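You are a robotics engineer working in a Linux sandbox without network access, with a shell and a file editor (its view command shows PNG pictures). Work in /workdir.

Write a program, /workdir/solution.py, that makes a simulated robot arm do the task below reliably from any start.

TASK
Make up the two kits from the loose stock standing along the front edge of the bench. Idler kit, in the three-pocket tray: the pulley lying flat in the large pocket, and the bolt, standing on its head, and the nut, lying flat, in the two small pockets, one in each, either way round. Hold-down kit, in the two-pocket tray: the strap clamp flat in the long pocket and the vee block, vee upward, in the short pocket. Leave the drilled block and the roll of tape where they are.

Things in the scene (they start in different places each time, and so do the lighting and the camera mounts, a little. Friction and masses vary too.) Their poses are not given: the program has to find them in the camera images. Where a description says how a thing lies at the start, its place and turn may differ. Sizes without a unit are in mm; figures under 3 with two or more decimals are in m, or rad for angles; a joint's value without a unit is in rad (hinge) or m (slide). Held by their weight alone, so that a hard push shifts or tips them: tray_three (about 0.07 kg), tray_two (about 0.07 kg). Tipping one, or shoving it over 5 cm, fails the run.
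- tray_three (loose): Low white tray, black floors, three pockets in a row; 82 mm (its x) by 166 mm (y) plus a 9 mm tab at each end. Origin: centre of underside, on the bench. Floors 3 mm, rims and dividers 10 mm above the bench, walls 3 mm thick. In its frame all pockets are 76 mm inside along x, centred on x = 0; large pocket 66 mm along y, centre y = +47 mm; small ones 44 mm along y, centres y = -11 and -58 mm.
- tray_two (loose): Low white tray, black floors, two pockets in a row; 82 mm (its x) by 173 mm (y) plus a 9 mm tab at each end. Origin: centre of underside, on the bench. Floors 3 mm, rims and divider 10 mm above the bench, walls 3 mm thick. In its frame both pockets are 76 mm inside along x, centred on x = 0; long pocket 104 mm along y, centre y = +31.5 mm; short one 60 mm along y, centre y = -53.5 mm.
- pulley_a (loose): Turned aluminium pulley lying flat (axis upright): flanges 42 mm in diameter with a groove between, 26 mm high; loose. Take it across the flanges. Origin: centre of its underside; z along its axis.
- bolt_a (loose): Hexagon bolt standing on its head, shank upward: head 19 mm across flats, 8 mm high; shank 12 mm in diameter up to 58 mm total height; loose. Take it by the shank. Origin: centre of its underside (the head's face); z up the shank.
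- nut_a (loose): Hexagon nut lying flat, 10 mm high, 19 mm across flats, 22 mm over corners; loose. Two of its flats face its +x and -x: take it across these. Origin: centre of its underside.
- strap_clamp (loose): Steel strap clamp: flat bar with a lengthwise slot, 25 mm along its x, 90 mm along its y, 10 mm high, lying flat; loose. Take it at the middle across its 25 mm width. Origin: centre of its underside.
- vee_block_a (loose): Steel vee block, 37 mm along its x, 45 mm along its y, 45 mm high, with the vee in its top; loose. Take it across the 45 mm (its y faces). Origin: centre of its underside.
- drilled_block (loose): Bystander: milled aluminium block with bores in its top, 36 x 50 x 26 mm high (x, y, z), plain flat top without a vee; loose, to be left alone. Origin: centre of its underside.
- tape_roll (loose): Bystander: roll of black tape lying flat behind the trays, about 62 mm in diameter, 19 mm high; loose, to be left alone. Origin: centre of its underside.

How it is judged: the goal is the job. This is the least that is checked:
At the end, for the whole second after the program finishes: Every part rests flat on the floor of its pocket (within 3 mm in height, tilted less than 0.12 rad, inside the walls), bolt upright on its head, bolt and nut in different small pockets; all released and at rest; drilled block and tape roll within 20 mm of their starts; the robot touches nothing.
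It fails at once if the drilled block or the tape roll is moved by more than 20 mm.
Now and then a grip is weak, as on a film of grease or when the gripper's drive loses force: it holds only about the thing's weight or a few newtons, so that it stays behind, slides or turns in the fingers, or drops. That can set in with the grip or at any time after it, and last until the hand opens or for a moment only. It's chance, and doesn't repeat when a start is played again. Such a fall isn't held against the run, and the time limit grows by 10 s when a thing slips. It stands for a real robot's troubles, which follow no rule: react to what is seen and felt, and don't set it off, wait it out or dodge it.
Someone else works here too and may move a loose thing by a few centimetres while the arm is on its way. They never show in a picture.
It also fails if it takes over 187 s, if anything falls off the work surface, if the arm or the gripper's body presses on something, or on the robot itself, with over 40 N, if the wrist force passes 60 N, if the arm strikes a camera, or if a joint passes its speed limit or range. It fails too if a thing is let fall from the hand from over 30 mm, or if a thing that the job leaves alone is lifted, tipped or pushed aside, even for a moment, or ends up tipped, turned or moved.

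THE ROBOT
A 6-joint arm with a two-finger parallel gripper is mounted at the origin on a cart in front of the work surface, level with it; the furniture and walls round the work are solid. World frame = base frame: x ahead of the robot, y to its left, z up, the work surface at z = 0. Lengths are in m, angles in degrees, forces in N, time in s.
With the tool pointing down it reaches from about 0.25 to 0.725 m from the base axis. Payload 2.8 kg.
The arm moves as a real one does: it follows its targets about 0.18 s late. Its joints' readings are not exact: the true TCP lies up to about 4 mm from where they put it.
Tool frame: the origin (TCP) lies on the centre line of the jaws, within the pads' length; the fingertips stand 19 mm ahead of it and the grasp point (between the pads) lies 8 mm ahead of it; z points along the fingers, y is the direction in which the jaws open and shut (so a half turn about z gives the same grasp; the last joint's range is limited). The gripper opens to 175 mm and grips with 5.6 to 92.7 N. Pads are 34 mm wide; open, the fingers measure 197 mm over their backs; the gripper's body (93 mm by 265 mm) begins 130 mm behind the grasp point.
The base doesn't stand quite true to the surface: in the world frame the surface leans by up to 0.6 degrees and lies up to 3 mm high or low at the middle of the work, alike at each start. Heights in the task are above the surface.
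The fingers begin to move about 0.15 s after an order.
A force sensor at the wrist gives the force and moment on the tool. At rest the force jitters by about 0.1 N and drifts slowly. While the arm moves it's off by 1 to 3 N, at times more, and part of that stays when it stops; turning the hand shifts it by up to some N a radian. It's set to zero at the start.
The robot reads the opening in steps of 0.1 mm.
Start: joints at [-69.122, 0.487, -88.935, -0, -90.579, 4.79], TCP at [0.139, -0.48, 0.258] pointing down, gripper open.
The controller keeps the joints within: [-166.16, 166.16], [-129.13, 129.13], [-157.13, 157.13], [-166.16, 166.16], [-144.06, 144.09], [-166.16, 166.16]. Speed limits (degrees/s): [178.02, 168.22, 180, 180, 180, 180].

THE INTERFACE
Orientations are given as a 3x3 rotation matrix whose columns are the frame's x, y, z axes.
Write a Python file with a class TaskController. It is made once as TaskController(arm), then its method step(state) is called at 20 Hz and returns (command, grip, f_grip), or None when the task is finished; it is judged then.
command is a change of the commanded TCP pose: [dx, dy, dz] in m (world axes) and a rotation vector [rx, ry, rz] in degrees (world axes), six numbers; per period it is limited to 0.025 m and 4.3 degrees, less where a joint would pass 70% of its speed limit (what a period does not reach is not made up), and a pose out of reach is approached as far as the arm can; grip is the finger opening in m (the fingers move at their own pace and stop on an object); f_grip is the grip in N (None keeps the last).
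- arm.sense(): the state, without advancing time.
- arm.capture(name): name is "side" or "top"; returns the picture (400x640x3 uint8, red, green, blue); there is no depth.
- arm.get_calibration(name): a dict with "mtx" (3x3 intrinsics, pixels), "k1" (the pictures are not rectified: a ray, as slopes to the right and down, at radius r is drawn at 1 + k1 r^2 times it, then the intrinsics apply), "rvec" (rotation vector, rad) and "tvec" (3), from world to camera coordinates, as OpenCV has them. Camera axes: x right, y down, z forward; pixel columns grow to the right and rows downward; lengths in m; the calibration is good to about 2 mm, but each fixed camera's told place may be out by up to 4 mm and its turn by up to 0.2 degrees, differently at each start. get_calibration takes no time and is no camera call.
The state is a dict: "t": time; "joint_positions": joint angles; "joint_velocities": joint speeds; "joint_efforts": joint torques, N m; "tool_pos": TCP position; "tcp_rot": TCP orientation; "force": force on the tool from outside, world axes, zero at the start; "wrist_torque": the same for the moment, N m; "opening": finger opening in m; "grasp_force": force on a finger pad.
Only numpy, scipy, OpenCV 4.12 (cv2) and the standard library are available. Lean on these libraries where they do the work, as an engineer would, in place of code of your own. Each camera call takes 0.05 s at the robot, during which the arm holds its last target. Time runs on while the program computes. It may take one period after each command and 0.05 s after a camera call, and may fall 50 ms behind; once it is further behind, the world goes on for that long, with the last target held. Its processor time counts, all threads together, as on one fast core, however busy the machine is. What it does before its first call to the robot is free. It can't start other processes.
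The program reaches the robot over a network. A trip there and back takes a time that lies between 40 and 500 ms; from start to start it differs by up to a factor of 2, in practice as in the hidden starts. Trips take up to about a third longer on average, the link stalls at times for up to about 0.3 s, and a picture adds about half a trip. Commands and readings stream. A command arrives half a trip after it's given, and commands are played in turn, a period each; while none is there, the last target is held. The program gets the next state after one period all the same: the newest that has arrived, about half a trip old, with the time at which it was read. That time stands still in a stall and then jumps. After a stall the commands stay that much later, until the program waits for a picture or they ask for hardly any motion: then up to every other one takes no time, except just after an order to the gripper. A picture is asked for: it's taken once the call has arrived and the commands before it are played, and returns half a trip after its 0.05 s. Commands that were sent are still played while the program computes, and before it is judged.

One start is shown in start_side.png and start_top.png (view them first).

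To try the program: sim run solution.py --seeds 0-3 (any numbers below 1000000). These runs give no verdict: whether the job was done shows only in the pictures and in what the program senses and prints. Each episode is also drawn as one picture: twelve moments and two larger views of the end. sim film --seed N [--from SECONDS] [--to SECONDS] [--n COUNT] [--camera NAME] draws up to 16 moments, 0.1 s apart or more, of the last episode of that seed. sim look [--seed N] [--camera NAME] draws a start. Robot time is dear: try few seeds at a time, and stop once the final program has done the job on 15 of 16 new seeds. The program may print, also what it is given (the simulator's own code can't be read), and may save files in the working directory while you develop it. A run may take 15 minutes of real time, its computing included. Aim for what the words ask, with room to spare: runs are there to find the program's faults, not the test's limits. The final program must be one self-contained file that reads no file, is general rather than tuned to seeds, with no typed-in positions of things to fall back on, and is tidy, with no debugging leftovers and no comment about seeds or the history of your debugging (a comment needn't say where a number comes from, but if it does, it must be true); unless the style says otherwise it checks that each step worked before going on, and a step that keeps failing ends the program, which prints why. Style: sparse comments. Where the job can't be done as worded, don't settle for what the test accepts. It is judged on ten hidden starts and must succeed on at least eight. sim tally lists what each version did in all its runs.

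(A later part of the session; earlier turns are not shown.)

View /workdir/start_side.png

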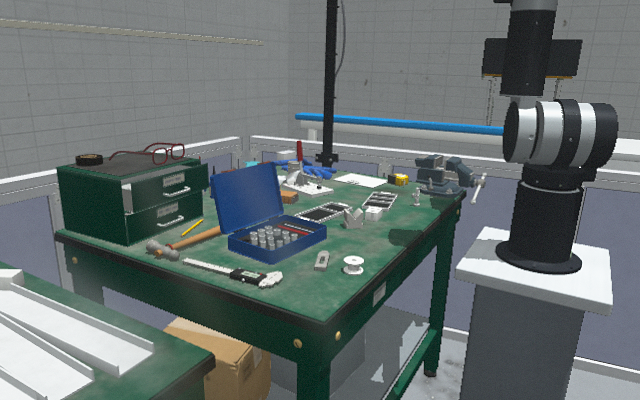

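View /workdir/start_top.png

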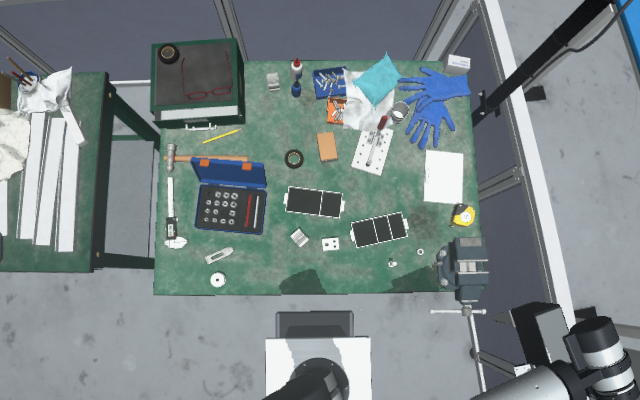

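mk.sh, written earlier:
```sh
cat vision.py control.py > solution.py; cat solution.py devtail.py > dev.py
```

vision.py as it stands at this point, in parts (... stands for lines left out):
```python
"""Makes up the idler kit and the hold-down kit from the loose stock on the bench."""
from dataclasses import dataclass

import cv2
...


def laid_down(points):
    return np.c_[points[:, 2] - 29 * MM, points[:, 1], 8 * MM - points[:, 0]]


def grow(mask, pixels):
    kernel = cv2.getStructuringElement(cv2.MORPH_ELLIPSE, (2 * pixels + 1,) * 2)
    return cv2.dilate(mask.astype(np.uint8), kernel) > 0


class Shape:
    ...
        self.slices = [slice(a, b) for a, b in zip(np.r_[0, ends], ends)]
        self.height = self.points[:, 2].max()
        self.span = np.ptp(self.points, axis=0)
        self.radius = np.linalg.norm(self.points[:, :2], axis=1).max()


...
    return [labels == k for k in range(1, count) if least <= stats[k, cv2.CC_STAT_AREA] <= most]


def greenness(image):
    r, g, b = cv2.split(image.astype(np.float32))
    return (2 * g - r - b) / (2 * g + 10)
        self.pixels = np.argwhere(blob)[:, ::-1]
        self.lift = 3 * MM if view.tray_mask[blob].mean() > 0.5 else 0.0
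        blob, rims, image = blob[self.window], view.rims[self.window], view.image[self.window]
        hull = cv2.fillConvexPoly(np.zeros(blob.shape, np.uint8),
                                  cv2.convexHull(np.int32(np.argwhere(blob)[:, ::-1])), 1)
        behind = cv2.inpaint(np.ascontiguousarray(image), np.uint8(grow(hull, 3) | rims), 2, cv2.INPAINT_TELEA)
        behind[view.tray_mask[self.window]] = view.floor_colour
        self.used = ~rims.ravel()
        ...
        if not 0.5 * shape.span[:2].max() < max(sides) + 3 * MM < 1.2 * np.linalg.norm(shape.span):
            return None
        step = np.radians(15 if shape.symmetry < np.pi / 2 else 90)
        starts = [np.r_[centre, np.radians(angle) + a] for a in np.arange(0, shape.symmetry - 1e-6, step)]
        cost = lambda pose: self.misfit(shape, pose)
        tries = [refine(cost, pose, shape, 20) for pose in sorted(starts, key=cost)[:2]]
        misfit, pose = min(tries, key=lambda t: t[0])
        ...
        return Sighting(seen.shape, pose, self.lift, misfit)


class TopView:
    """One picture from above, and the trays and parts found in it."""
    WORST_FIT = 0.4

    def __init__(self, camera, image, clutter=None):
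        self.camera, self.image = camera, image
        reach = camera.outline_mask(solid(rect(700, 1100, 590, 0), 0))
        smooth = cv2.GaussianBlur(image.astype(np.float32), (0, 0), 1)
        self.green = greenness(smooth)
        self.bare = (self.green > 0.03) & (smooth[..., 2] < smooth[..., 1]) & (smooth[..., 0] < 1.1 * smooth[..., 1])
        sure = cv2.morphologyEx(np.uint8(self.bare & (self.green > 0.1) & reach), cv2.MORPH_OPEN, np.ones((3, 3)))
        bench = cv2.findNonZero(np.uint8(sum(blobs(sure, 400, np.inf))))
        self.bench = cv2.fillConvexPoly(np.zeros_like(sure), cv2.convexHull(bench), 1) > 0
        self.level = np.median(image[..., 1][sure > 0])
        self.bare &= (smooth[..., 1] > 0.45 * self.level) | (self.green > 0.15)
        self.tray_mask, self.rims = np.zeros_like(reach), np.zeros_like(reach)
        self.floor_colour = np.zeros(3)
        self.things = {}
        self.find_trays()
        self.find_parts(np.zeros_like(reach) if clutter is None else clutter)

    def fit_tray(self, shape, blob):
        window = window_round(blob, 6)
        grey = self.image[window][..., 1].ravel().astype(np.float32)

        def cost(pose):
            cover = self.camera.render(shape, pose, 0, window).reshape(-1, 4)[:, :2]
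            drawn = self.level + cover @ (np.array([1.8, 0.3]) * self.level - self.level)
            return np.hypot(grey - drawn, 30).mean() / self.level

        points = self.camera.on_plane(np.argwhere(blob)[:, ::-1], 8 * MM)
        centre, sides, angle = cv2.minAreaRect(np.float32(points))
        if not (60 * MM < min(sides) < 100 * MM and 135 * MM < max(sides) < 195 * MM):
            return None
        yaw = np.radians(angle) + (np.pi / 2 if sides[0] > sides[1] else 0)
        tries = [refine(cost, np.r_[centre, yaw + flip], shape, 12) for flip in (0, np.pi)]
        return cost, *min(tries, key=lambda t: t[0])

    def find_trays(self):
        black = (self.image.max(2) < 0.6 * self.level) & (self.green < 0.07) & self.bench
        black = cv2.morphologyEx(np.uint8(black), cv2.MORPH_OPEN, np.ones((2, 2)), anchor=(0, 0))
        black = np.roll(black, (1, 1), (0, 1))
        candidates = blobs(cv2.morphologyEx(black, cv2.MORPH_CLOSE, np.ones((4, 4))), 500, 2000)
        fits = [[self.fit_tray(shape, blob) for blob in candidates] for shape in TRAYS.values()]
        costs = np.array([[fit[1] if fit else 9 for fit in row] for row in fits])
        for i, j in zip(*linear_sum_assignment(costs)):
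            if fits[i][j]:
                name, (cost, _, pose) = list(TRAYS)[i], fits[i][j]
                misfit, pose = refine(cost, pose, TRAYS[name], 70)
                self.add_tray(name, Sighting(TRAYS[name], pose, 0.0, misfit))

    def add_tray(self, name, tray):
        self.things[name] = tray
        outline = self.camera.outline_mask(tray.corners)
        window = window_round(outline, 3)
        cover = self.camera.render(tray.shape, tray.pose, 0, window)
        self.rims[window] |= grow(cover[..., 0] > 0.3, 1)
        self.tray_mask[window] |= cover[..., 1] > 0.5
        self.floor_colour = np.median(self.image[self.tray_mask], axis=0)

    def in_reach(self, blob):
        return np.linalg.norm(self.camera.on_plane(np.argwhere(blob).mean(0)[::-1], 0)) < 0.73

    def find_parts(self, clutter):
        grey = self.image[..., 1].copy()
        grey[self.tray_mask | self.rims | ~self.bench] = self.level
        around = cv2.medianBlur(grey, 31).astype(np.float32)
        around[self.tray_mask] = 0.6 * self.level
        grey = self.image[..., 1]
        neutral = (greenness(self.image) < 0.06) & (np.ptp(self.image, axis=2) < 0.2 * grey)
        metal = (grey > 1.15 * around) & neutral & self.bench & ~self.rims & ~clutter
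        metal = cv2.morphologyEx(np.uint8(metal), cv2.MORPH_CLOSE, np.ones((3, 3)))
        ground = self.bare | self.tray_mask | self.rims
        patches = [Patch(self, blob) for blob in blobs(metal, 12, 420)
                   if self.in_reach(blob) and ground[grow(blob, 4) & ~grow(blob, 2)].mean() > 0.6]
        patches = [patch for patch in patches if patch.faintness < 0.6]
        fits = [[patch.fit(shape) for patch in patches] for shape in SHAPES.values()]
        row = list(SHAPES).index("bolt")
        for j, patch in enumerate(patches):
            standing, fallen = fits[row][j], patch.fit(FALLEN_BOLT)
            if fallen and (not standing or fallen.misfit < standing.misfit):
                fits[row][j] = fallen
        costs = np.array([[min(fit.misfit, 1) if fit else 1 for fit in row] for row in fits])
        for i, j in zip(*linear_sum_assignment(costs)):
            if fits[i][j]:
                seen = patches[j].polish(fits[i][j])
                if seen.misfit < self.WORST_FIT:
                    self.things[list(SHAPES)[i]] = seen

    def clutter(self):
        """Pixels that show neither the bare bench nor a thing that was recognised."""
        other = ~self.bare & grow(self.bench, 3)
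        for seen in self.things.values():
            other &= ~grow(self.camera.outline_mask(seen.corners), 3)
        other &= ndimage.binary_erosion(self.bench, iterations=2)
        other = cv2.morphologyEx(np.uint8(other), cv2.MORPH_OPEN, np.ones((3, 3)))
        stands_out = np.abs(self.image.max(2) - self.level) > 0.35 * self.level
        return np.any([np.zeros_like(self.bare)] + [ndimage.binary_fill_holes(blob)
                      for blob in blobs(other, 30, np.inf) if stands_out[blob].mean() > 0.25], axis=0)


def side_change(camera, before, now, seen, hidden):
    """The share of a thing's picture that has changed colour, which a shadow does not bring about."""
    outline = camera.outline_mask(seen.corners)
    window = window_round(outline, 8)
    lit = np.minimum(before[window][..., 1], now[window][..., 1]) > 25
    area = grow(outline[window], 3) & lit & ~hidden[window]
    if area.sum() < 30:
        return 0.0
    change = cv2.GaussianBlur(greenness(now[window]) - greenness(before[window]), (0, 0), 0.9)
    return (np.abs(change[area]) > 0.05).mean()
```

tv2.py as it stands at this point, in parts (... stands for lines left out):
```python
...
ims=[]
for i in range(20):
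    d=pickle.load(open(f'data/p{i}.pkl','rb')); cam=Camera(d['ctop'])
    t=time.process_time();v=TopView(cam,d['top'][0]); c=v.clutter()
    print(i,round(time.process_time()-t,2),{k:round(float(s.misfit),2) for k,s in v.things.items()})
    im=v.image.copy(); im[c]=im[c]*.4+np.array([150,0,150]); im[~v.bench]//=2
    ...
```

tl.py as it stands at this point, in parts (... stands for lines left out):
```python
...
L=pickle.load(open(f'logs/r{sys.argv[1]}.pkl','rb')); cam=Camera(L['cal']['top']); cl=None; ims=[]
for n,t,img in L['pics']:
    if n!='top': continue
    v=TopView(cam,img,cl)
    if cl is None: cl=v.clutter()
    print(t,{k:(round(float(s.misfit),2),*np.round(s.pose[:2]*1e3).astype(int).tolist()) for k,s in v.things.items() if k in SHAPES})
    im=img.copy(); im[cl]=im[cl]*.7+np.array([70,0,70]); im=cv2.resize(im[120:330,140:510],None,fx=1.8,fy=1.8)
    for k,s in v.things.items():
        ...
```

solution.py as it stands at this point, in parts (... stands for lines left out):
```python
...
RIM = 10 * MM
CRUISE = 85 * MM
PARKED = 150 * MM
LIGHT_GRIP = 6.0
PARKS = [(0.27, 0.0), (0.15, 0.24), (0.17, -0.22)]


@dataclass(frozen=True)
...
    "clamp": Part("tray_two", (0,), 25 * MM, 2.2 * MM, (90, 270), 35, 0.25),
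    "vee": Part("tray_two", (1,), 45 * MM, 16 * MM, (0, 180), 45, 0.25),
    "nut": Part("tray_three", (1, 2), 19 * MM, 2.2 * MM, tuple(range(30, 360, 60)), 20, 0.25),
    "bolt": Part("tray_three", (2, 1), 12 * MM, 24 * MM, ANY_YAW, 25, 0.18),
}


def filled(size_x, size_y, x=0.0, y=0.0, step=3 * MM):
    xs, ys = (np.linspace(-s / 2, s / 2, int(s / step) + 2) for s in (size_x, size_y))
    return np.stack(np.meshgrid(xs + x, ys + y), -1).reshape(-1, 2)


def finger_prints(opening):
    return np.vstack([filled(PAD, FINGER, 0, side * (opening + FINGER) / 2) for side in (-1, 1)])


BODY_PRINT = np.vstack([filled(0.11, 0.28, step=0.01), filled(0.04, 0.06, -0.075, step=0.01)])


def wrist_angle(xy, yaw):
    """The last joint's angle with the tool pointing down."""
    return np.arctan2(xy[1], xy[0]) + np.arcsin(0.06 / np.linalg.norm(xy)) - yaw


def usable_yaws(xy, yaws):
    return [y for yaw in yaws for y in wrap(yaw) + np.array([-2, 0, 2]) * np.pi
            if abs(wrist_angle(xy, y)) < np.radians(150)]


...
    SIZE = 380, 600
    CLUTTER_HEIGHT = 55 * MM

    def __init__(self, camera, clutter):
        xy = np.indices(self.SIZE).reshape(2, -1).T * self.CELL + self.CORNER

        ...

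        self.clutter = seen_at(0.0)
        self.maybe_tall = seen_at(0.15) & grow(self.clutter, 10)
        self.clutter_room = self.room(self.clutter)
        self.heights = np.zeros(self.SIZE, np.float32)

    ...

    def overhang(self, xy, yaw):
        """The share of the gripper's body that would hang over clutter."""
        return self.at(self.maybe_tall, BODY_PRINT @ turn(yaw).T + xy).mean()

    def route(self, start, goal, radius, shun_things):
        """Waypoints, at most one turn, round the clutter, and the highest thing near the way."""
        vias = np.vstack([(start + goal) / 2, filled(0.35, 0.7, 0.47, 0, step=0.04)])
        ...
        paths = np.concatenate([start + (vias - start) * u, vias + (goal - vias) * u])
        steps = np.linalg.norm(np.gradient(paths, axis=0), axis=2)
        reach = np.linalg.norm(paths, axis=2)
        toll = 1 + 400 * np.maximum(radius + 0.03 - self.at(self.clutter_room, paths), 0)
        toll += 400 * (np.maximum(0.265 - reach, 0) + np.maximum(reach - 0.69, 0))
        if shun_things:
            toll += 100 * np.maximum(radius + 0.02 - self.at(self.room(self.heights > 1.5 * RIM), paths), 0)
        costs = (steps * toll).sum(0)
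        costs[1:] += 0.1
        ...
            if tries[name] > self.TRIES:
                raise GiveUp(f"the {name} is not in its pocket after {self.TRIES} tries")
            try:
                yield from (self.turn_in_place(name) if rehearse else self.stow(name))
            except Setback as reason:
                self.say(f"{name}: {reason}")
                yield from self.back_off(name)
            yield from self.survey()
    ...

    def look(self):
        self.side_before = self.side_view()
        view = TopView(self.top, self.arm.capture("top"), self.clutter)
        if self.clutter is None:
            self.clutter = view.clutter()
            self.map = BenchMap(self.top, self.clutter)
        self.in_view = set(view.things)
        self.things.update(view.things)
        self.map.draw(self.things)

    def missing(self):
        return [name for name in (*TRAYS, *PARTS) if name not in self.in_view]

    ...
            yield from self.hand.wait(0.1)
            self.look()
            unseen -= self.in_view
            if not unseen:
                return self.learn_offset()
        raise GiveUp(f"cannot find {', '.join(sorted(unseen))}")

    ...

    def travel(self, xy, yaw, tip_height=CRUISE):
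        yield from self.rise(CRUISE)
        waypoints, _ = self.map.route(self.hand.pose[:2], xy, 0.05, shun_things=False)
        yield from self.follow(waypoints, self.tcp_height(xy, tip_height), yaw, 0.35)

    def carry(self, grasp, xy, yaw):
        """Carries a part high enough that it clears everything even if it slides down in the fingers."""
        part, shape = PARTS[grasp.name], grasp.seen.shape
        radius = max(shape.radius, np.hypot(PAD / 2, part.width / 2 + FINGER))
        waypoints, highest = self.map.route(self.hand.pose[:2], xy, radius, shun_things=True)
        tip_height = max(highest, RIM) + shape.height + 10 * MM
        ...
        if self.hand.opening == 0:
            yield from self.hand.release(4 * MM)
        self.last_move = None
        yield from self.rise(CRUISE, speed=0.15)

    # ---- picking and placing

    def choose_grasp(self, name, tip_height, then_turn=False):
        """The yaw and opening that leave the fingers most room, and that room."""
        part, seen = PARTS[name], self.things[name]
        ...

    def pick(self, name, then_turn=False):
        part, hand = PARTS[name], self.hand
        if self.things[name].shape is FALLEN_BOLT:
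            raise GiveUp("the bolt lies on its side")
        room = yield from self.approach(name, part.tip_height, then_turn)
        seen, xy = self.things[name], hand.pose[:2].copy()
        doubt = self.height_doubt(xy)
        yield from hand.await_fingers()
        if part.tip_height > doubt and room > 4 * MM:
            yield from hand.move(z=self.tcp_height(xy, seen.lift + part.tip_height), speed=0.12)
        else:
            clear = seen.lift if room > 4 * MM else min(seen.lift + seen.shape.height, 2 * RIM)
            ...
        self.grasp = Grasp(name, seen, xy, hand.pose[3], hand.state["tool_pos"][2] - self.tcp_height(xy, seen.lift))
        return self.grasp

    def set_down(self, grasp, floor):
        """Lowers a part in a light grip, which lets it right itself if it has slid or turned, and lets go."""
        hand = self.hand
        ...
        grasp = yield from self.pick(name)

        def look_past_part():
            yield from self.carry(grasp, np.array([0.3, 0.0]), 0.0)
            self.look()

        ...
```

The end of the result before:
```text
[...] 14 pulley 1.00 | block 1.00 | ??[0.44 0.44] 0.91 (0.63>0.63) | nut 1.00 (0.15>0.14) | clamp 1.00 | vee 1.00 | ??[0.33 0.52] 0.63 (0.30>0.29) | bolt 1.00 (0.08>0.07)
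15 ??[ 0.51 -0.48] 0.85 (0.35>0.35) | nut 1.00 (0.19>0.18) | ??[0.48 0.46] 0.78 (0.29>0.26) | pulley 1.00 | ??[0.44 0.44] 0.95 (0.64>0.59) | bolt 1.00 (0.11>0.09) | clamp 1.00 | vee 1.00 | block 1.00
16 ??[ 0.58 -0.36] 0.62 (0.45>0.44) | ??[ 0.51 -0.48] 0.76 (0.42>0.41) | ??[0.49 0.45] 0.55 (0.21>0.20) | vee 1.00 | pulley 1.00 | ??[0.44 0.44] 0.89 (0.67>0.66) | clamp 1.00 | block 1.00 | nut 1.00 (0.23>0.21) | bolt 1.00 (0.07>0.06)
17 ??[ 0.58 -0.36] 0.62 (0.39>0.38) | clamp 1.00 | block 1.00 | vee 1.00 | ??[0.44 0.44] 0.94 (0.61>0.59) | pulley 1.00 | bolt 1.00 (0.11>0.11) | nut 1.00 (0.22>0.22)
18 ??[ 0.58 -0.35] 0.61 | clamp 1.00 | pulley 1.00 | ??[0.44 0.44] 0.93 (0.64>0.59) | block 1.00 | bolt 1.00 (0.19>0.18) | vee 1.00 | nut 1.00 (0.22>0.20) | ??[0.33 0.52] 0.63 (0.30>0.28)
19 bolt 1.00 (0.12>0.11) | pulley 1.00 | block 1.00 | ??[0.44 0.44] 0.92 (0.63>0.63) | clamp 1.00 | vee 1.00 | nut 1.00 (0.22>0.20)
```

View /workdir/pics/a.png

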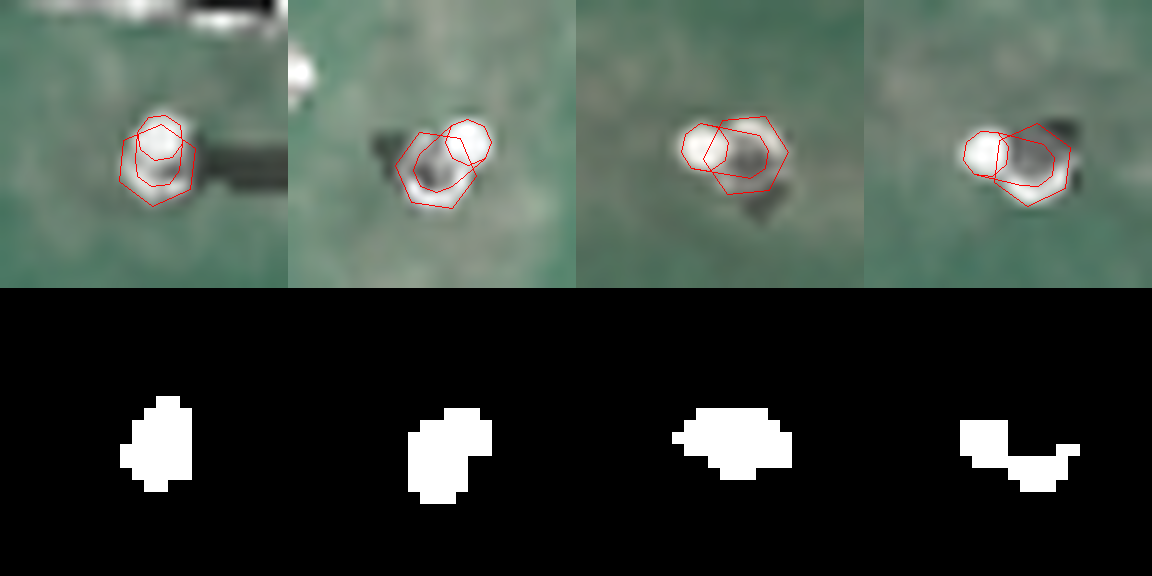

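```bash
cd /workdir; python3 - <<'E'
def between(s,a,b,new):
    i=s.index(a); j=s.index(b,i) if b else len(s); return s[:i]+new+s[j:]
def rep(s,a,b):
    assert a in s,a
    return s.replace(a,b)
s=open('vision.py').read()
s=rep(s,"points[:, 2] - 29 * MM","points[:, 2] - 35 * MM")
s=rep(s,"        self.radius =","        self.middle = self.points[:, :2].min(0) + self.span[:2] / 2\n        self.radius =")
s=rep(s,'''        starts = [np.r_[centre, np.radians(angle) + a] for a in np.arange(0, shape.symmetry - 1e-6, step)]
''','''        yaws = np.radians(angle) + np.arange(0, shape.symmetry - 1e-6, step)
        starts = [np.r_[centre - turn(yaw) @ shape.middle, yaw] for yaw in yaws]
''')
s=rep(s,'''def grow(mask, pixels):
    kernel = cv2.getStructuringElement(cv2.MORPH_ELLIPSE, (2 * pixels + 1,) * 2)
    return cv2.dilate(mask.astype(np.uint8), kernel) > 0
''','''def morph(mask, operation, pixels):
    kernel = cv2.getStructuringElement(cv2.MORPH_ELLIPSE, (2 * pixels + 1,) * 2)
    return cv2.morphologyEx(np.uint8(mask), operation, kernel) > 0


def grow(mask, pixels):
    return morph(mask, cv2.MORPH_DILATE, pixels)
''')
s=between(s,'class TopView','def side_change','''class TopView:
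    """One picture from above, and the trays and parts found in it."""
    WORST_PART = 0.42
    WORST_TRAY = 0.55

    def __init__(self, camera, image, clutter, last_seen):
        self.camera, self.image = camera, image
        smooth = cv2.GaussianBlur(image.astype(np.float32), (0, 0), 0.8)
        r, g, b = cv2.split(smooth)
        self.green = greenness(smooth)
        self.bare = (self.green > 0.03) & (b < g) & (r < 1.1 * g)
        ahead = camera.outline_mask(solid(rect(700, 1100, 590, 0), 0))
        sure = morph(self.bare & (self.green > 0.1) & ahead, cv2.MORPH_OPEN, 1)
        self.bench = hull_of(sum(blobs(sure, 400, np.inf)))
        self.level = np.median(g[sure])
        self.bare &= (g > 0.5 * self.level) | (g - r > 0.15 * g)
        self.tray_mask, self.rims = np.zeros_like(sure), np.zeros_like(sure)
        self.floor_colour = np.zeros(3)
        self.things = {}
        self.find_trays(last_seen)
        self.find_parts(clutter)

    def fit_tray(self, shape, pose, evaluations):
        window = window_round(self.camera.outline_mask(placed(shape.points, pose)), 4)
        grey = self.image[window][..., 1].ravel().astype(np.float32)
        shades = np.array([1.8, 0.3]) * self.level

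        def cost(pose):
            cover = self.camera.render(shape, pose, 0, window).reshape(-1, 4)[:, :2]
            return np.hypot((grey - self.level - cover @ (shades - self.level)) / self.level, 0.25).mean()

        misfit, pose = refine(cost, pose, shape, evaluations)
        return Sighting(shape, pose, 0.0, misfit)

    def find_trays(self, last_seen):
        black = (self.image.max(2) < 0.6 * self.level) & (self.green < 0.07) & self.bench
        black = morph(morph(black, cv2.MORPH_OPEN, 1), cv2.MORPH_CLOSE, 2)
        guesses = []
        for blob in blobs(black, 400, 2000):
            points = self.camera.on_plane(np.argwhere(blob)[:, ::-1], 8 * MM)
            centre, sides, angle = cv2.minAreaRect(np.float32(points))
            if 60 * MM < min(sides) < 100 * MM and 135 * MM < max(sides) < 195 * MM:
                yaw = np.radians(angle) + (np.pi / 2 if sides[0] > sides[1] else 0)
                guesses += [(name, np.r_[centre, yaw + flip]) for name in TRAYS for flip in (0, np.pi)]
        guesses += [(name, last_seen[name].pose) for name in TRAYS if name in last_seen]
        fits = [(name, self.fit_tray(TRAYS[name], pose, 12)) for name, pose in guesses]
        for name, seen in sorted(fits, key=lambda fit: fit[1].misfit):
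            taken = any(np.linalg.norm(seen.pose[:2] - other.pose[:2]) < 0.06 for other in self.things.values())
            if name not in self.things and not taken and seen.misfit < self.WORST_TRAY:
                self.add_tray(name, self.fit_tray(seen.shape, seen.pose, 70))

    def add_tray(self, name, tray):
        self.things[name] = tray
        window = window_round(self.camera.outline_mask(tray.corners), 3)
        cover = self.camera.render(tray.shape, tray.pose, 0, window)
        self.rims[window] |= grow(cover[..., 0] > 0.3, 1)
        self.tray_mask[window] |= cover[..., 1] > 0.5
        self.floor_colour = np.median(self.image[self.tray_mask], axis=0)

    def metal_patches(self, clutter):
        """Bright grey blobs in reach, each with a penalty for not standing free on the bench or a tray."""
        grey = self.image[..., 1]
        trays = self.tray_mask | self.rims
        around = cv2.medianBlur(np.where(trays | ~self.bench, np.uint8(self.level), grey), 31).astype(np.float32)
        around[self.tray_mask] = 0.55 * self.level
        neutral = (greenness(self.image) < 0.06) & (np.ptp(self.image, axis=2) < 0.2 * grey)
        metal = (grey > 1.15 * around) & neutral & self.bench & ~self.rims
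        ground = self.bare | trays
        if clutter is not None:
            metal, ground = metal & ~clutter, ~clutter & self.bench
        metal = morph(metal, cv2.MORPH_OPEN, 0)
        metal = morph(metal, cv2.MORPH_CLOSE, 1) | (morph(metal, cv2.MORPH_CLOSE, 3) & self.rims)
        found = []
        for group in blobs(grow(metal, 1), 25, 520):
            blob = group & metal
            free = ground[grow(blob, 4) & ~grow(blob, 2)].mean()
            place = self.camera.on_plane(np.argwhere(blob).mean(0)[::-1], 0)
            if blob.sum() >= 12 and free > 0.6 and np.linalg.norm(place) < 0.73:
                patch = Patch(self, blob)
                if patch.faintness < 0.6:
                    found.append((patch, 0.7 * (1 - free) + 0.3 * patch.faintness))
        return found

    def find_parts(self, clutter):
        patches = self.metal_patches(clutter)
        fits = [[patch.fit(shape) for patch, _ in patches] for shape in SHAPES.values()]
        bolts = fits[list(SHAPES).index("bolt")]
        for j, (patch, _) in enumerate(patches):
            fallen = patch.fit(FALLEN_BOLT)
            if fallen and (not bolts[j] or fallen.misfit < bolts[j].misfit):
                bolts[j] = fallen
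        costs = np.array([[min(fit.misfit + penalty, 0.6) if fit else 0.6
                           for fit, (_, penalty) in zip(row, patches)] for row in fits])
        for i, j in zip(*linear_sum_assignment(costs)):
            if fits[i][j]:
                seen = patches[j][0].polish(fits[i][j])
                if seen.misfit + patches[j][1] < self.WORST_PART:
                    self.things[list(SHAPES)[i]] = seen

    def clutter(self):
        """Pixels that show neither the bare bench nor a thing that was recognised."""
        other = ~self.bare & morph(self.bench, cv2.MORPH_ERODE, 2)
        for seen in self.things.values():
            other &= ~grow(self.camera.outline_mask(seen.corners), 3)
        stands_out = np.abs(self.image.max(2) - self.level) > 0.35 * self.level
        clutter = np.zeros_like(other)
        for blob in blobs(morph(other, cv2.MORPH_OPEN, 1), 100, np.inf):
            if stands_out[blob].mean() > 0.25:
                clutter |= blob
        return ndimage.binary_fill_holes(clutter)


''')
s=s.replace("        metal = morph(metal, cv2.MORPH_OPEN, 0)\n","")
s=rep(s,'''def greenness(''','''def hull_of(mask):
    hull = cv2.convexHull(cv2.findNonZero(np.uint8(mask)))
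    return cv2.fillConvexPoly(np.zeros(mask.shape, np.uint8), hull, 1) > 0


def greenness(''')
s=between(s,"        hull = cv2.fillConvexPoly(np.zeros(blob","        behind = cv2.inp","        hull = hull_of(blob)\n")
open('vision.py','w').write(s)

s=open('control.py').read()
s=rep(s,"0.06 / np.linalg","0.042 / np.linalg")
s=rep(s,'''25, 0.18),
}
''','''25, 0.18),
}
BOLT_ON_ITS_SIDE = Part("tray_three", (), 12 * MM, 1.5 * MM, (0, 180), 35, 0.25)


def handling(name, seen):
    return BOLT_ON_ITS_SIDE if seen.shape is FALLEN_BOLT else PARTS[name]
''')
s=between(s,"def finger_prints","BODY_PRINT",'''def finger_prints(width, gap):
    """The ground that the fingers cover as they close a gap on either side of a thing."""
    return np.vstack([filled(PAD, gap + FINGER, 0, side * (width + gap + FINGER) / 2) for side in (-1, 1)])


''')
s=between(s,"    def __init__(self, camera, clutter):","        self.clutter_room",'''    def __init__(self, camera, clutter, bench):
        xy = np.indices(self.SIZE).reshape(2, -1).T * self.CELL + self.CORNER

        def grid_of(mask, z):
            pixels = camera.project(np.c_[xy, np.full(len(xy), z)]).reshape(*self.SIZE, 2)
            return cv2.remap(np.uint8(mask), np.float32(pixels), None, cv2.INTER_NEAREST) > 0

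        self.clutter = grid_of(clutter, 0.0)
        self.maybe_tall = grid_of(clutter, 0.15) & grow(self.clutter, 10)
        self.edge_room = self.room(~grid_of(bench, 0.0))
''')
s=rep(s,"radius, shun_things):","radius, laden):").replace("if shun_things:\n","if laden:\n            toll += 600 * np.maximum(0.05 - self.at(self.edge_room, paths), 0)\n").replace("shun_things=","laden=")
s=rep(s,'''            if not unseen:
''','''            if not unseen:
''')
s=between(s,"        view = TopView(","        self.in_view",'''        view = TopView(self.top, self.arm.capture("top"), self.clutter, self.things)
        if self.clutter is None:
            self.clutter = view.clutter()
            self.map = BenchMap(self.top, self.clutter, view.bench)
''')
s=rep(s,'''            try:
                yield from (self.turn_in_place(name) if rehearse else self.stow(name))
''','''            try:
                if self.things[name].shape is FALLEN_BOLT:
                    yield from self.stand_bolt_up()
                elif rehearse:
                    yield from self.turn_in_place(name)
                else:
                    yield from self.stow(name)
''')
s=rep(s,"part, shape = PARTS[grasp.name], grasp.seen.shape","part, shape = handling(grasp.name, grasp.seen), grasp.seen.shape")
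s=rep(s,'''        yield from self.rise(CRUISE, speed=0.15)
''','''        yield from self.rise(CRUISE + RIM, speed=0.15)
        if self.hand.pose[4]:
            yield from self.hand.move(tilt=0.0)
''')
s=between(s,"    def choose_grasp","    def set_down",'''    def choose_grasp(self, name, then_turn):
        """The yaw, opening and fingertip height that leave the fingers most room, and that room."""
        seen = self.things[name]
        part, xy = handling(name, seen), seen.pose[:2]
        self.map.draw(self.things, without=name)
        enough = 9 * MM + 2 * self.offset.sd(xy)
        heights = [seen.lift + part.tip_height]
        on_rim = self.map.at(self.map.heights, seen.corners[:, :2]).max() > FLOOR + 1 * MM
        if heights[0] < RIM + 3 * MM and (on_rim or seen.shape.height > 2.5 * RIM):
            heights.append(RIM + 3 * MM)
        options = []
        for tip_height in heights:
            room = self.map.room(self.map.heights > max(tip_height - 2.5 * MM, FLOOR + 1 * MM))

            def free(yaw, gap):
                return self.map.at(room, finger_prints(part.width, gap) @ turn(yaw).T + xy).min()

            for yaw in usable_yaws(xy, seen.pose[2] + np.radians(part.yaws)):
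                cost = 0.05 * self.map.overhang(xy, yaw) + 1 * MM * abs(yaw - np.pi / 4)
                if tip_height > heights[0]:
                    cost += 0.6 * enough
                if then_turn:
                    cost += max(enough - free(yaw + np.pi / 2, 3 * MM), 0)
                    cost += abs(wrist_angle(xy, yaw + np.pi / 2)) > WRIST_RANGE
                for gap in np.arange(3, 26, 2) * MM:
                    clear = min(free(yaw, gap), gap)
                    merit = min(clear, enough) + 0.05 * clear - 0.01 * gap - cost
                    options.append((merit, yaw, part.width + 2 * gap, tip_height, clear))
        return max(options)[1:]

    def approach(self, name, then_turn):
        """Brings the open hand over a part, making sure that things are still where they were seen."""
        for _ in range(4):
            yaw, self.hand.opening, tip_height, room = self.choose_grasp(name, then_turn)
            yield from self.travel(self.for_arm(self.things[name].pose), yaw)
            if not (yield from self.look_again_if_moved(self.survey)):
                yield from self.hand.await_fingers()
                return tip_height, room
        raise Setback("things do not stay where they were seen")

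    def lower_fingers(self, seen, tip_height, room):
        """Goes down fast through what is surely free, and by feel through the rest."""
        hand = self.hand
        xy = hand.pose[:2].copy()
        doubt = self.height_doubt(xy)
        free_above = (seen.lift if room > 4 * MM else seen.shape.height + RIM / 2) + doubt
        yield from hand.move(z=self.tcp_height(xy, max(tip_height, free_above)), speed=0.12)
        if tip_height >= free_above:
            return
        yield from hand.settle()
        lowest = tip_height if tip_height > RIM else seen.lift - 2 * doubt
        z = yield from hand.feel_down(self.tcp_height(xy, lowest), hand.push)
        if z is not None:
            if z > self.tcp_height(xy, max(seen.lift + seen.shape.height - 3 * MM, tip_height)):
                raise Setback("a finger came down on something")
            self.surface.update(self.surface.basis(xy), z - TIP - seen.lift, 0.5 * MM)
            yield from hand.ease_off(min(tip_height - seen.lift, 2.2 * MM))

    def take_hold(self, part):
        width = yield from self.hand.close(part.width, part.grip)
        if not -2 * MM < width - part.width < 1.5 * MM:
            raise Setback(f"the fingers closed at {width / MM:.1f} mm")
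        if self.hand.state["grasp_force"] < 0.5 * part.grip:
            raise Setback("the grip is weak")
        self.hand.held_width = width

    def pick(self, name, then_turn=False):
        hand = self.hand
        tip_height, room = yield from self.approach(name, then_turn)
        seen, xy = self.things[name], hand.pose[:2].copy()
        yield from self.lower_fingers(seen, tip_height, room)
        yield from self.take_hold(handling(name, seen))
        tip_height = hand.state["tool_pos"][2] - self.tcp_height(xy, seen.lift)
        self.grasp = Grasp(name, seen, xy, hand.pose[3], tip_height)
        return self.grasp

''')
s=rep(s,"< np.radians(150)]","< WRIST_RANGE]")
s=rep(s,"LIGHT_GRIP = 6.0\n","LIGHT_GRIP = 6.0\nWRIST_RANGE = np.radians(150)\n")
s=rep(s,"np.array([0.3, 0.0]), 0.0)","np.array([0.335, 0.15 if centre[1] < 0.03 else -0.15]), 0.0)")
s=rep(s,'''    def stow(''','''    def stand_bolt_up(self):
        """Lays the bolt down in the clear, takes it with the hand leaning one way and leans the hand the other."""
        hand = self.hand
        grasp = yield from self.pick("bolt")
        spots = filled(0.12, 0.24, 0.41, 0, step=0.01)
        room = self.map.room(self.map.heights > 0)
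        tall_room = self.map.room(self.map.heights > 1.5 * RIM)
        rooms = [self.map.at(room, spots)] + [self.map.at(tall_room, spots + [0, y]) + 0.03 for y in (-0.14, 0.14)]
        spot = spots[np.min(rooms, axis=0).argmax()]
        yaw = np.copysign(np.pi / 2, grasp.yaw)
        yield from self.carry(grasp, spot, yaw)
        yield from self.set_down(grasp, 0.0)

        sense = np.sign(np.cos(grasp.yaw - grasp.seen.pose[2]))
        spot = spot + 6 * MM * sense * turn(yaw)[:, 0]
        corner = (TIP + PAD / 2) * np.sqrt(0.5) - TIP
        hand.opening = 32 * MM
        yield from hand.move(spot, tilt=-sense * np.radians(45))
        yield from hand.move(z=self.tcp_height(spot, corner + self.height_doubt(spot) + 1 * MM), speed=0.06)
        yield from hand.settle()
        yield from hand.feel_down(self.tcp_height(spot, corner - 5 * MM), hand.push)
        yield from hand.ease_off(1 * MM)
        yield from self.take_hold(BOLT_ON_ITS_SIDE)
        self.grasp = Grasp("bolt", replace(grasp.seen, shape=SHAPES["bolt"], lift=0.0), spot, yaw, 41 * MM - TIP)
        yield from self.rise(50 * MM, speed=0.1)
        yield from hand.move(tilt=sense * np.radians(49))
        yield from self.set_down(self.grasp, 0.0)
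        yield from self.back_off("bolt")

    def stow(''')
open('control.py','w').write(s)
s=open('vision.py').read()
s=rep(s,"import dataclass","import dataclass, replace")
open('vision.py','w').write(s)
E
sh mk.sh; sed -i "s/TopView(cam,d\['top'\]\[0\])/TopView(cam,d['top'][0],None,{})/" tv2.py; sed -i 's/v=TopView(cam,img,cl)/v=TopView(cam,img,cl,last); last.update(v.things)/; s/cl=None;/cl=None; last={};/; s/ if k in SHAPES})/})/' tl.py;  OMP_NUM_THREADS=1 python3 tv2.py; cp pics/a.png pics/b.png; python3 tl.py 6 | head -7; python3 tl.py 2
```

View /workdir/pics/b.png

```text
0 2.14 {'tray_three': 0.3, 'tray_two': 0.3, 'pulley': 0.02, 'bolt': 0.08, 'nut': 0.06, 'clamp': 0.05, 'vee': 0.05, 'block': 0.02}
1 2.21 {'tray_three': 0.3, 'tray_two': 0.3, 'pulley': 0.01, 'bolt': 0.07, 'nut': 0.07, 'clamp': 0.04, 'vee': 0.04, 'block': 0.03}
2 2.03 {'tray_three': 0.29, 'tray_two': 0.29, 'pulley': 0.02, 'bolt': 0.11, 'nut': 0.09, 'clamp': 0.13, 'vee': 0.04, 'block': 0.04}
3 1.75 {'tray_two': 0.29, 'tray_three': 0.31, 'pulley': 0.01, 'bolt': 0.06, 'nut': 0.05, 'clamp': 0.06, 'vee': 0.02, 'block': 0.02}
4 2.19 {'tray_two': 0.27, 'tray_three': 0.28, 'pulley': 0.03, 'bolt': 0.18, 'nut': 0.11, 'clamp': 0.05, 'vee': 0.07, 'block': 0.03}
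5 2.17 {'tray_three': 0.28, 'tray_two': 0.28, 'pulley': 0.03, 'bolt': 0.07, 'nut': 0.07, 'clamp': 0.04, 'vee': 0.02, 'block': 0.03}
6 2.1 {'tray_three': 0.29, 'tray_two': 0.3, 'pulley': 0.03, 'bolt': 0.06, 'nut': 0.08, 'clamp': 0.08, 'vee': 0.06, 'block': 0.02}
7 2.04 {'tray_two': 0.28, 'tray_three': 0.29, 'pulley': 0.02, 'bolt': 0.06, 'nut': 0.1, 'clamp': 0.11, 'vee': 0.04, 'block': 0.02}
8 2.36 {'tray_three': 0.28, 'tray_two': 0.28, 'pulley': 0.03, 'bolt': 0.07, 'nut': 0.06, 'clamp': 0.1, 'vee': 0.05, 'block': 0.03}
9 2.08 {'tray_three': 0.29, 'tray_two': 0.29, 'pulley': 0.03, 'bolt': 0.08, 'nut': 0.06, 'clamp': 0.07, 'vee': 0.02, 'block': 0.03}
10 2.12 {'tray_three': 0.31, 'tray_two': 0.32, 'pulley': 0.02, 'bolt': 0.04, 'nut': 0.05, 'clamp': 0.06, 'vee': 0.05, 'block': 0.02}
11 1.91 {'tray_two': 0.3, 'tray_three': 0.3, 'pulley': 0.01, 'bolt': 0.09, 'nut': 0.11, 'clamp': 0.11, 'vee': 0.03, 'block': 0.02}
12 2.09 {'tray_two': 0.28, 'tray_three': 0.29, 'pulley': 0.02, 'bolt': 0.05, 'nut': 0.07, 'clamp': 0.06, 'vee': 0.03, 'block': 0.02}
13 1.6 {'tray_two': 0.31, 'tray_three': 0.32, 'pulley': 0.02, 'bolt': 0.05, 'nut': 0.1, 'clamp': 0.05, 'vee': 0.03, 'block': 0.02}
14 2.14 {'tray_three': 0.3, 'tray_two': 0.3, 'pulley': 0.03, 'bolt': 0.07, 'nut': 0.09, 'clamp': 0.05, 'vee': 0.02, 'block': 0.03}
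15 2.05 {'tray_two': 0.3, 'pulley': 0.04, 'bolt': 0.09, 'nut': 0.08, 'clamp': 0.06, 'vee': 0.02, 'block': 0.06}
16 2.48 {'tray_two': 0.28, 'tray_three': 0.29, 'pulley': 0.02, 'bolt': 0.06, 'nut': 0.06, 'clamp': 0.07, 'vee': 0.03, 'block': 0.03}
17 2.23 {'tray_three': 0.31, 'tray_two': 0.32, 'pulley': 0.02, 'bolt': 0.11, 'nut': 0.05, 'clamp': 0.06, 'vee': 0.05, 'block': 0.02}
18 2.01 {'tray_three': 0.3, 'tray_two': 0.3, 'pulley': 0.01, 'bolt': 0.17, 'nut': 0.09, 'clamp': 0.08, 'vee': 0.04, 'block': 0.02}
19 2.01 {'tray_three': 0.3, 'tray_two': 0.31, 'pulley': 0.02, 'bolt': 0.11, 'nut': 0.04, 'clamp': 0.08, 'vee': 0.03, 'block': 0.02}
0 {'tray_two': (0.27, 612, 24), 'tray_three': (0.28, 443, -133), 'pulley': (0.03, 506, 54), 'bolt': (0.18, 517, -207), 'nut': (0.11, 434, 11), 'clamp': (0.05, 380, 232), 'vee': (0.07, 552, -147), 'block': (0.03, 404, 341)}
24.625 {'tray_two': (0.27, 612, 24), 'tray_three': (0.28, 443, -133), 'pulley': (0.02, 505, 54), 'bolt': (0.18, 517, -207), 'nut': (0.12, 434, 11), 'clamp': (0.05, 380, 232), 'vee': (0.07, 552, -147), 'block': (0.03, 404, 341)}
43.7333 {'tray_two': (0.28, 612, 23), 'tray_three': (0.34, 443, -133), 'pulley': (0.01, 447, -86), 'bolt': (0.18, 517, -207), 'nut': (0.11, 434, 11), 'clamp': (0.05, 380, 232), 'vee': (0.07, 552, -147), 'block': (0.03, 404, 341)}
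64.4833 {'tray_two': (0.33, 612, 24), 'tray_three': (0.34, 443, -133), 'pulley': (0.01, 447, -86), 'bolt': (0.18, 517, -207), 'nut': (0.12, 434, 11), 'clamp': (0.03, 618, 54), 'vee': (0.07, 551, -147), 'block': (0.03, 404, 341)}
80.7667 {'tray_three': (0.34, 443, -133), 'tray_two': (0.39, 612, 23), 'pulley': (0.01, 448, -86), 'bolt': (0.18, 517, -207), 'nut': (0.12, 434, 11), 'clamp': (0.03, 618, 55), 'vee': (0.03, 601, -29), 'block': (0.03, 404, 341)}
98.1583 {'tray_three': (0.36, 443, -133), 'tray_two': (0.39, 612, 23), 'pulley': (0.01, 447, -86), 'bolt': (0.18, 517, -207), 'nut': (0.05, 442, -145), 'clamp': (0.03, 618, 54), 'vee': (0.03, 601, -29), 'block': (0.03, 404, 341)}
109.1833 {'tray_three': (0.35, 443, -133), 'tray_two': (0.39, 612, 23), 'pulley': (0.01, 447, -86), 'bolt': (0.18, 517, -207), 'nut': (0.06, 442, -145), 'clamp': (0.03, 618, 54), 'vee': (0.03, 601, -29), 'block': (0.03, 404, 341)}
0 {'tray_three': (0.3, 501, -200), 'tray_two': (0.3, 528, 39), 'pulley': (0.01, 334, 266), 'bolt': (0.07, 334, -278), 'nut': (0.07, 409, 234), 'clamp': (0.04, 391, -221), 'vee': (0.04, 401, 137), 'block': (0.03, 391, -31)}
26.0 {'tray_three': (0.3, 501, -200), 'tray_two': (0.3, 528, 39), 'pulley': (0.01, 334, 268), 'bolt': (0.07, 334, -278), 'nut': (0.07, 409, 234), 'clamp': (0.04, 391, -221), 'vee': (0.04, 401, 137), 'block': (0.03, 391, -31)}
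49.9667 {'tray_two': (0.3, 528, 39), 'tray_three': (0.37, 499, -200), 'pulley': (0.01, 488, -154), 'bolt': (0.07, 334, -278), 'nut': (0.07, 409, 234), 'clamp': (0.05, 391, -221), 'vee': (0.04, 401, 137), 'block': (0.03, 391, -31)}
73.1667 {'tray_two': (0.37, 526, 39), 'tray_three': (0.37, 500, -200), 'pulley': (0.01, 488, -154), 'bolt': (0.07, 334, -278), 'nut': (0.07, 409, 234), 'clamp': (0.03, 528, 72), 'vee': (0.04, 401, 137), 'block': (0.03, 391, -31)}
77.1583 {'tray_two': (0.37, 526, 39), 'tray_three': (0.37, 499, -200), 'pulley': (0.01, 488, -154), 'bolt': (0.07, 334, -278), 'nut': (0.08, 409, 234), 'clamp': (0.03, 528, 72), 'vee': (0.04, 401, 137), 'block': (0.03, 391, -31)}
92.0583 {'tray_three': (0.37, 500, -201), 'tray_two': (0.45, 526, 39), 'pulley': (0.01, 488, -154), 'bolt': (0.07, 334, -278), 'nut': (0.08, 409, 234), 'clamp': (0.03, 528, 72), 'vee': (0.02, 526, -14), 'block': (0.03, 391, -31)}
114.575 {'tray_three': (0.38, 498, -201), 'tray_two': (0.45, 527, 39), 'pulley': (0.01, 487, -155), 'bolt': (0.07, 334, -278), 'nut': (0.03, 501, -211), 'clamp': (0.03, 528, 72), 'vee': (0.02, 526, -14), 'block': (0.03, 391, -31)}
119.1083 {'tray_three': (0.38, 498, -201), 'tray_two': (0.45, 527, 39), 'pulley': (0.01, 487, -155), 'bolt': (0.07, 334, -278), 'nut': (0.03, 501, -211), 'clamp': (0.03, 528, 72), 'vee': (0.02, 526, -14), 'block': (0.03, 391, -31)}
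135.3333 {'tray_three': (0.4, 498, -201), 'tray_two': (0.45, 527, 39), 'pulley': (0.01, 487, -155), 'bolt': (0.04, 511, -259), 'nut': (0.03, 501, -211), 'clamp': (0.03, 528, 72), 'vee': (0.02, 526, -14), 'block': (0.03, 391, -31)}
```

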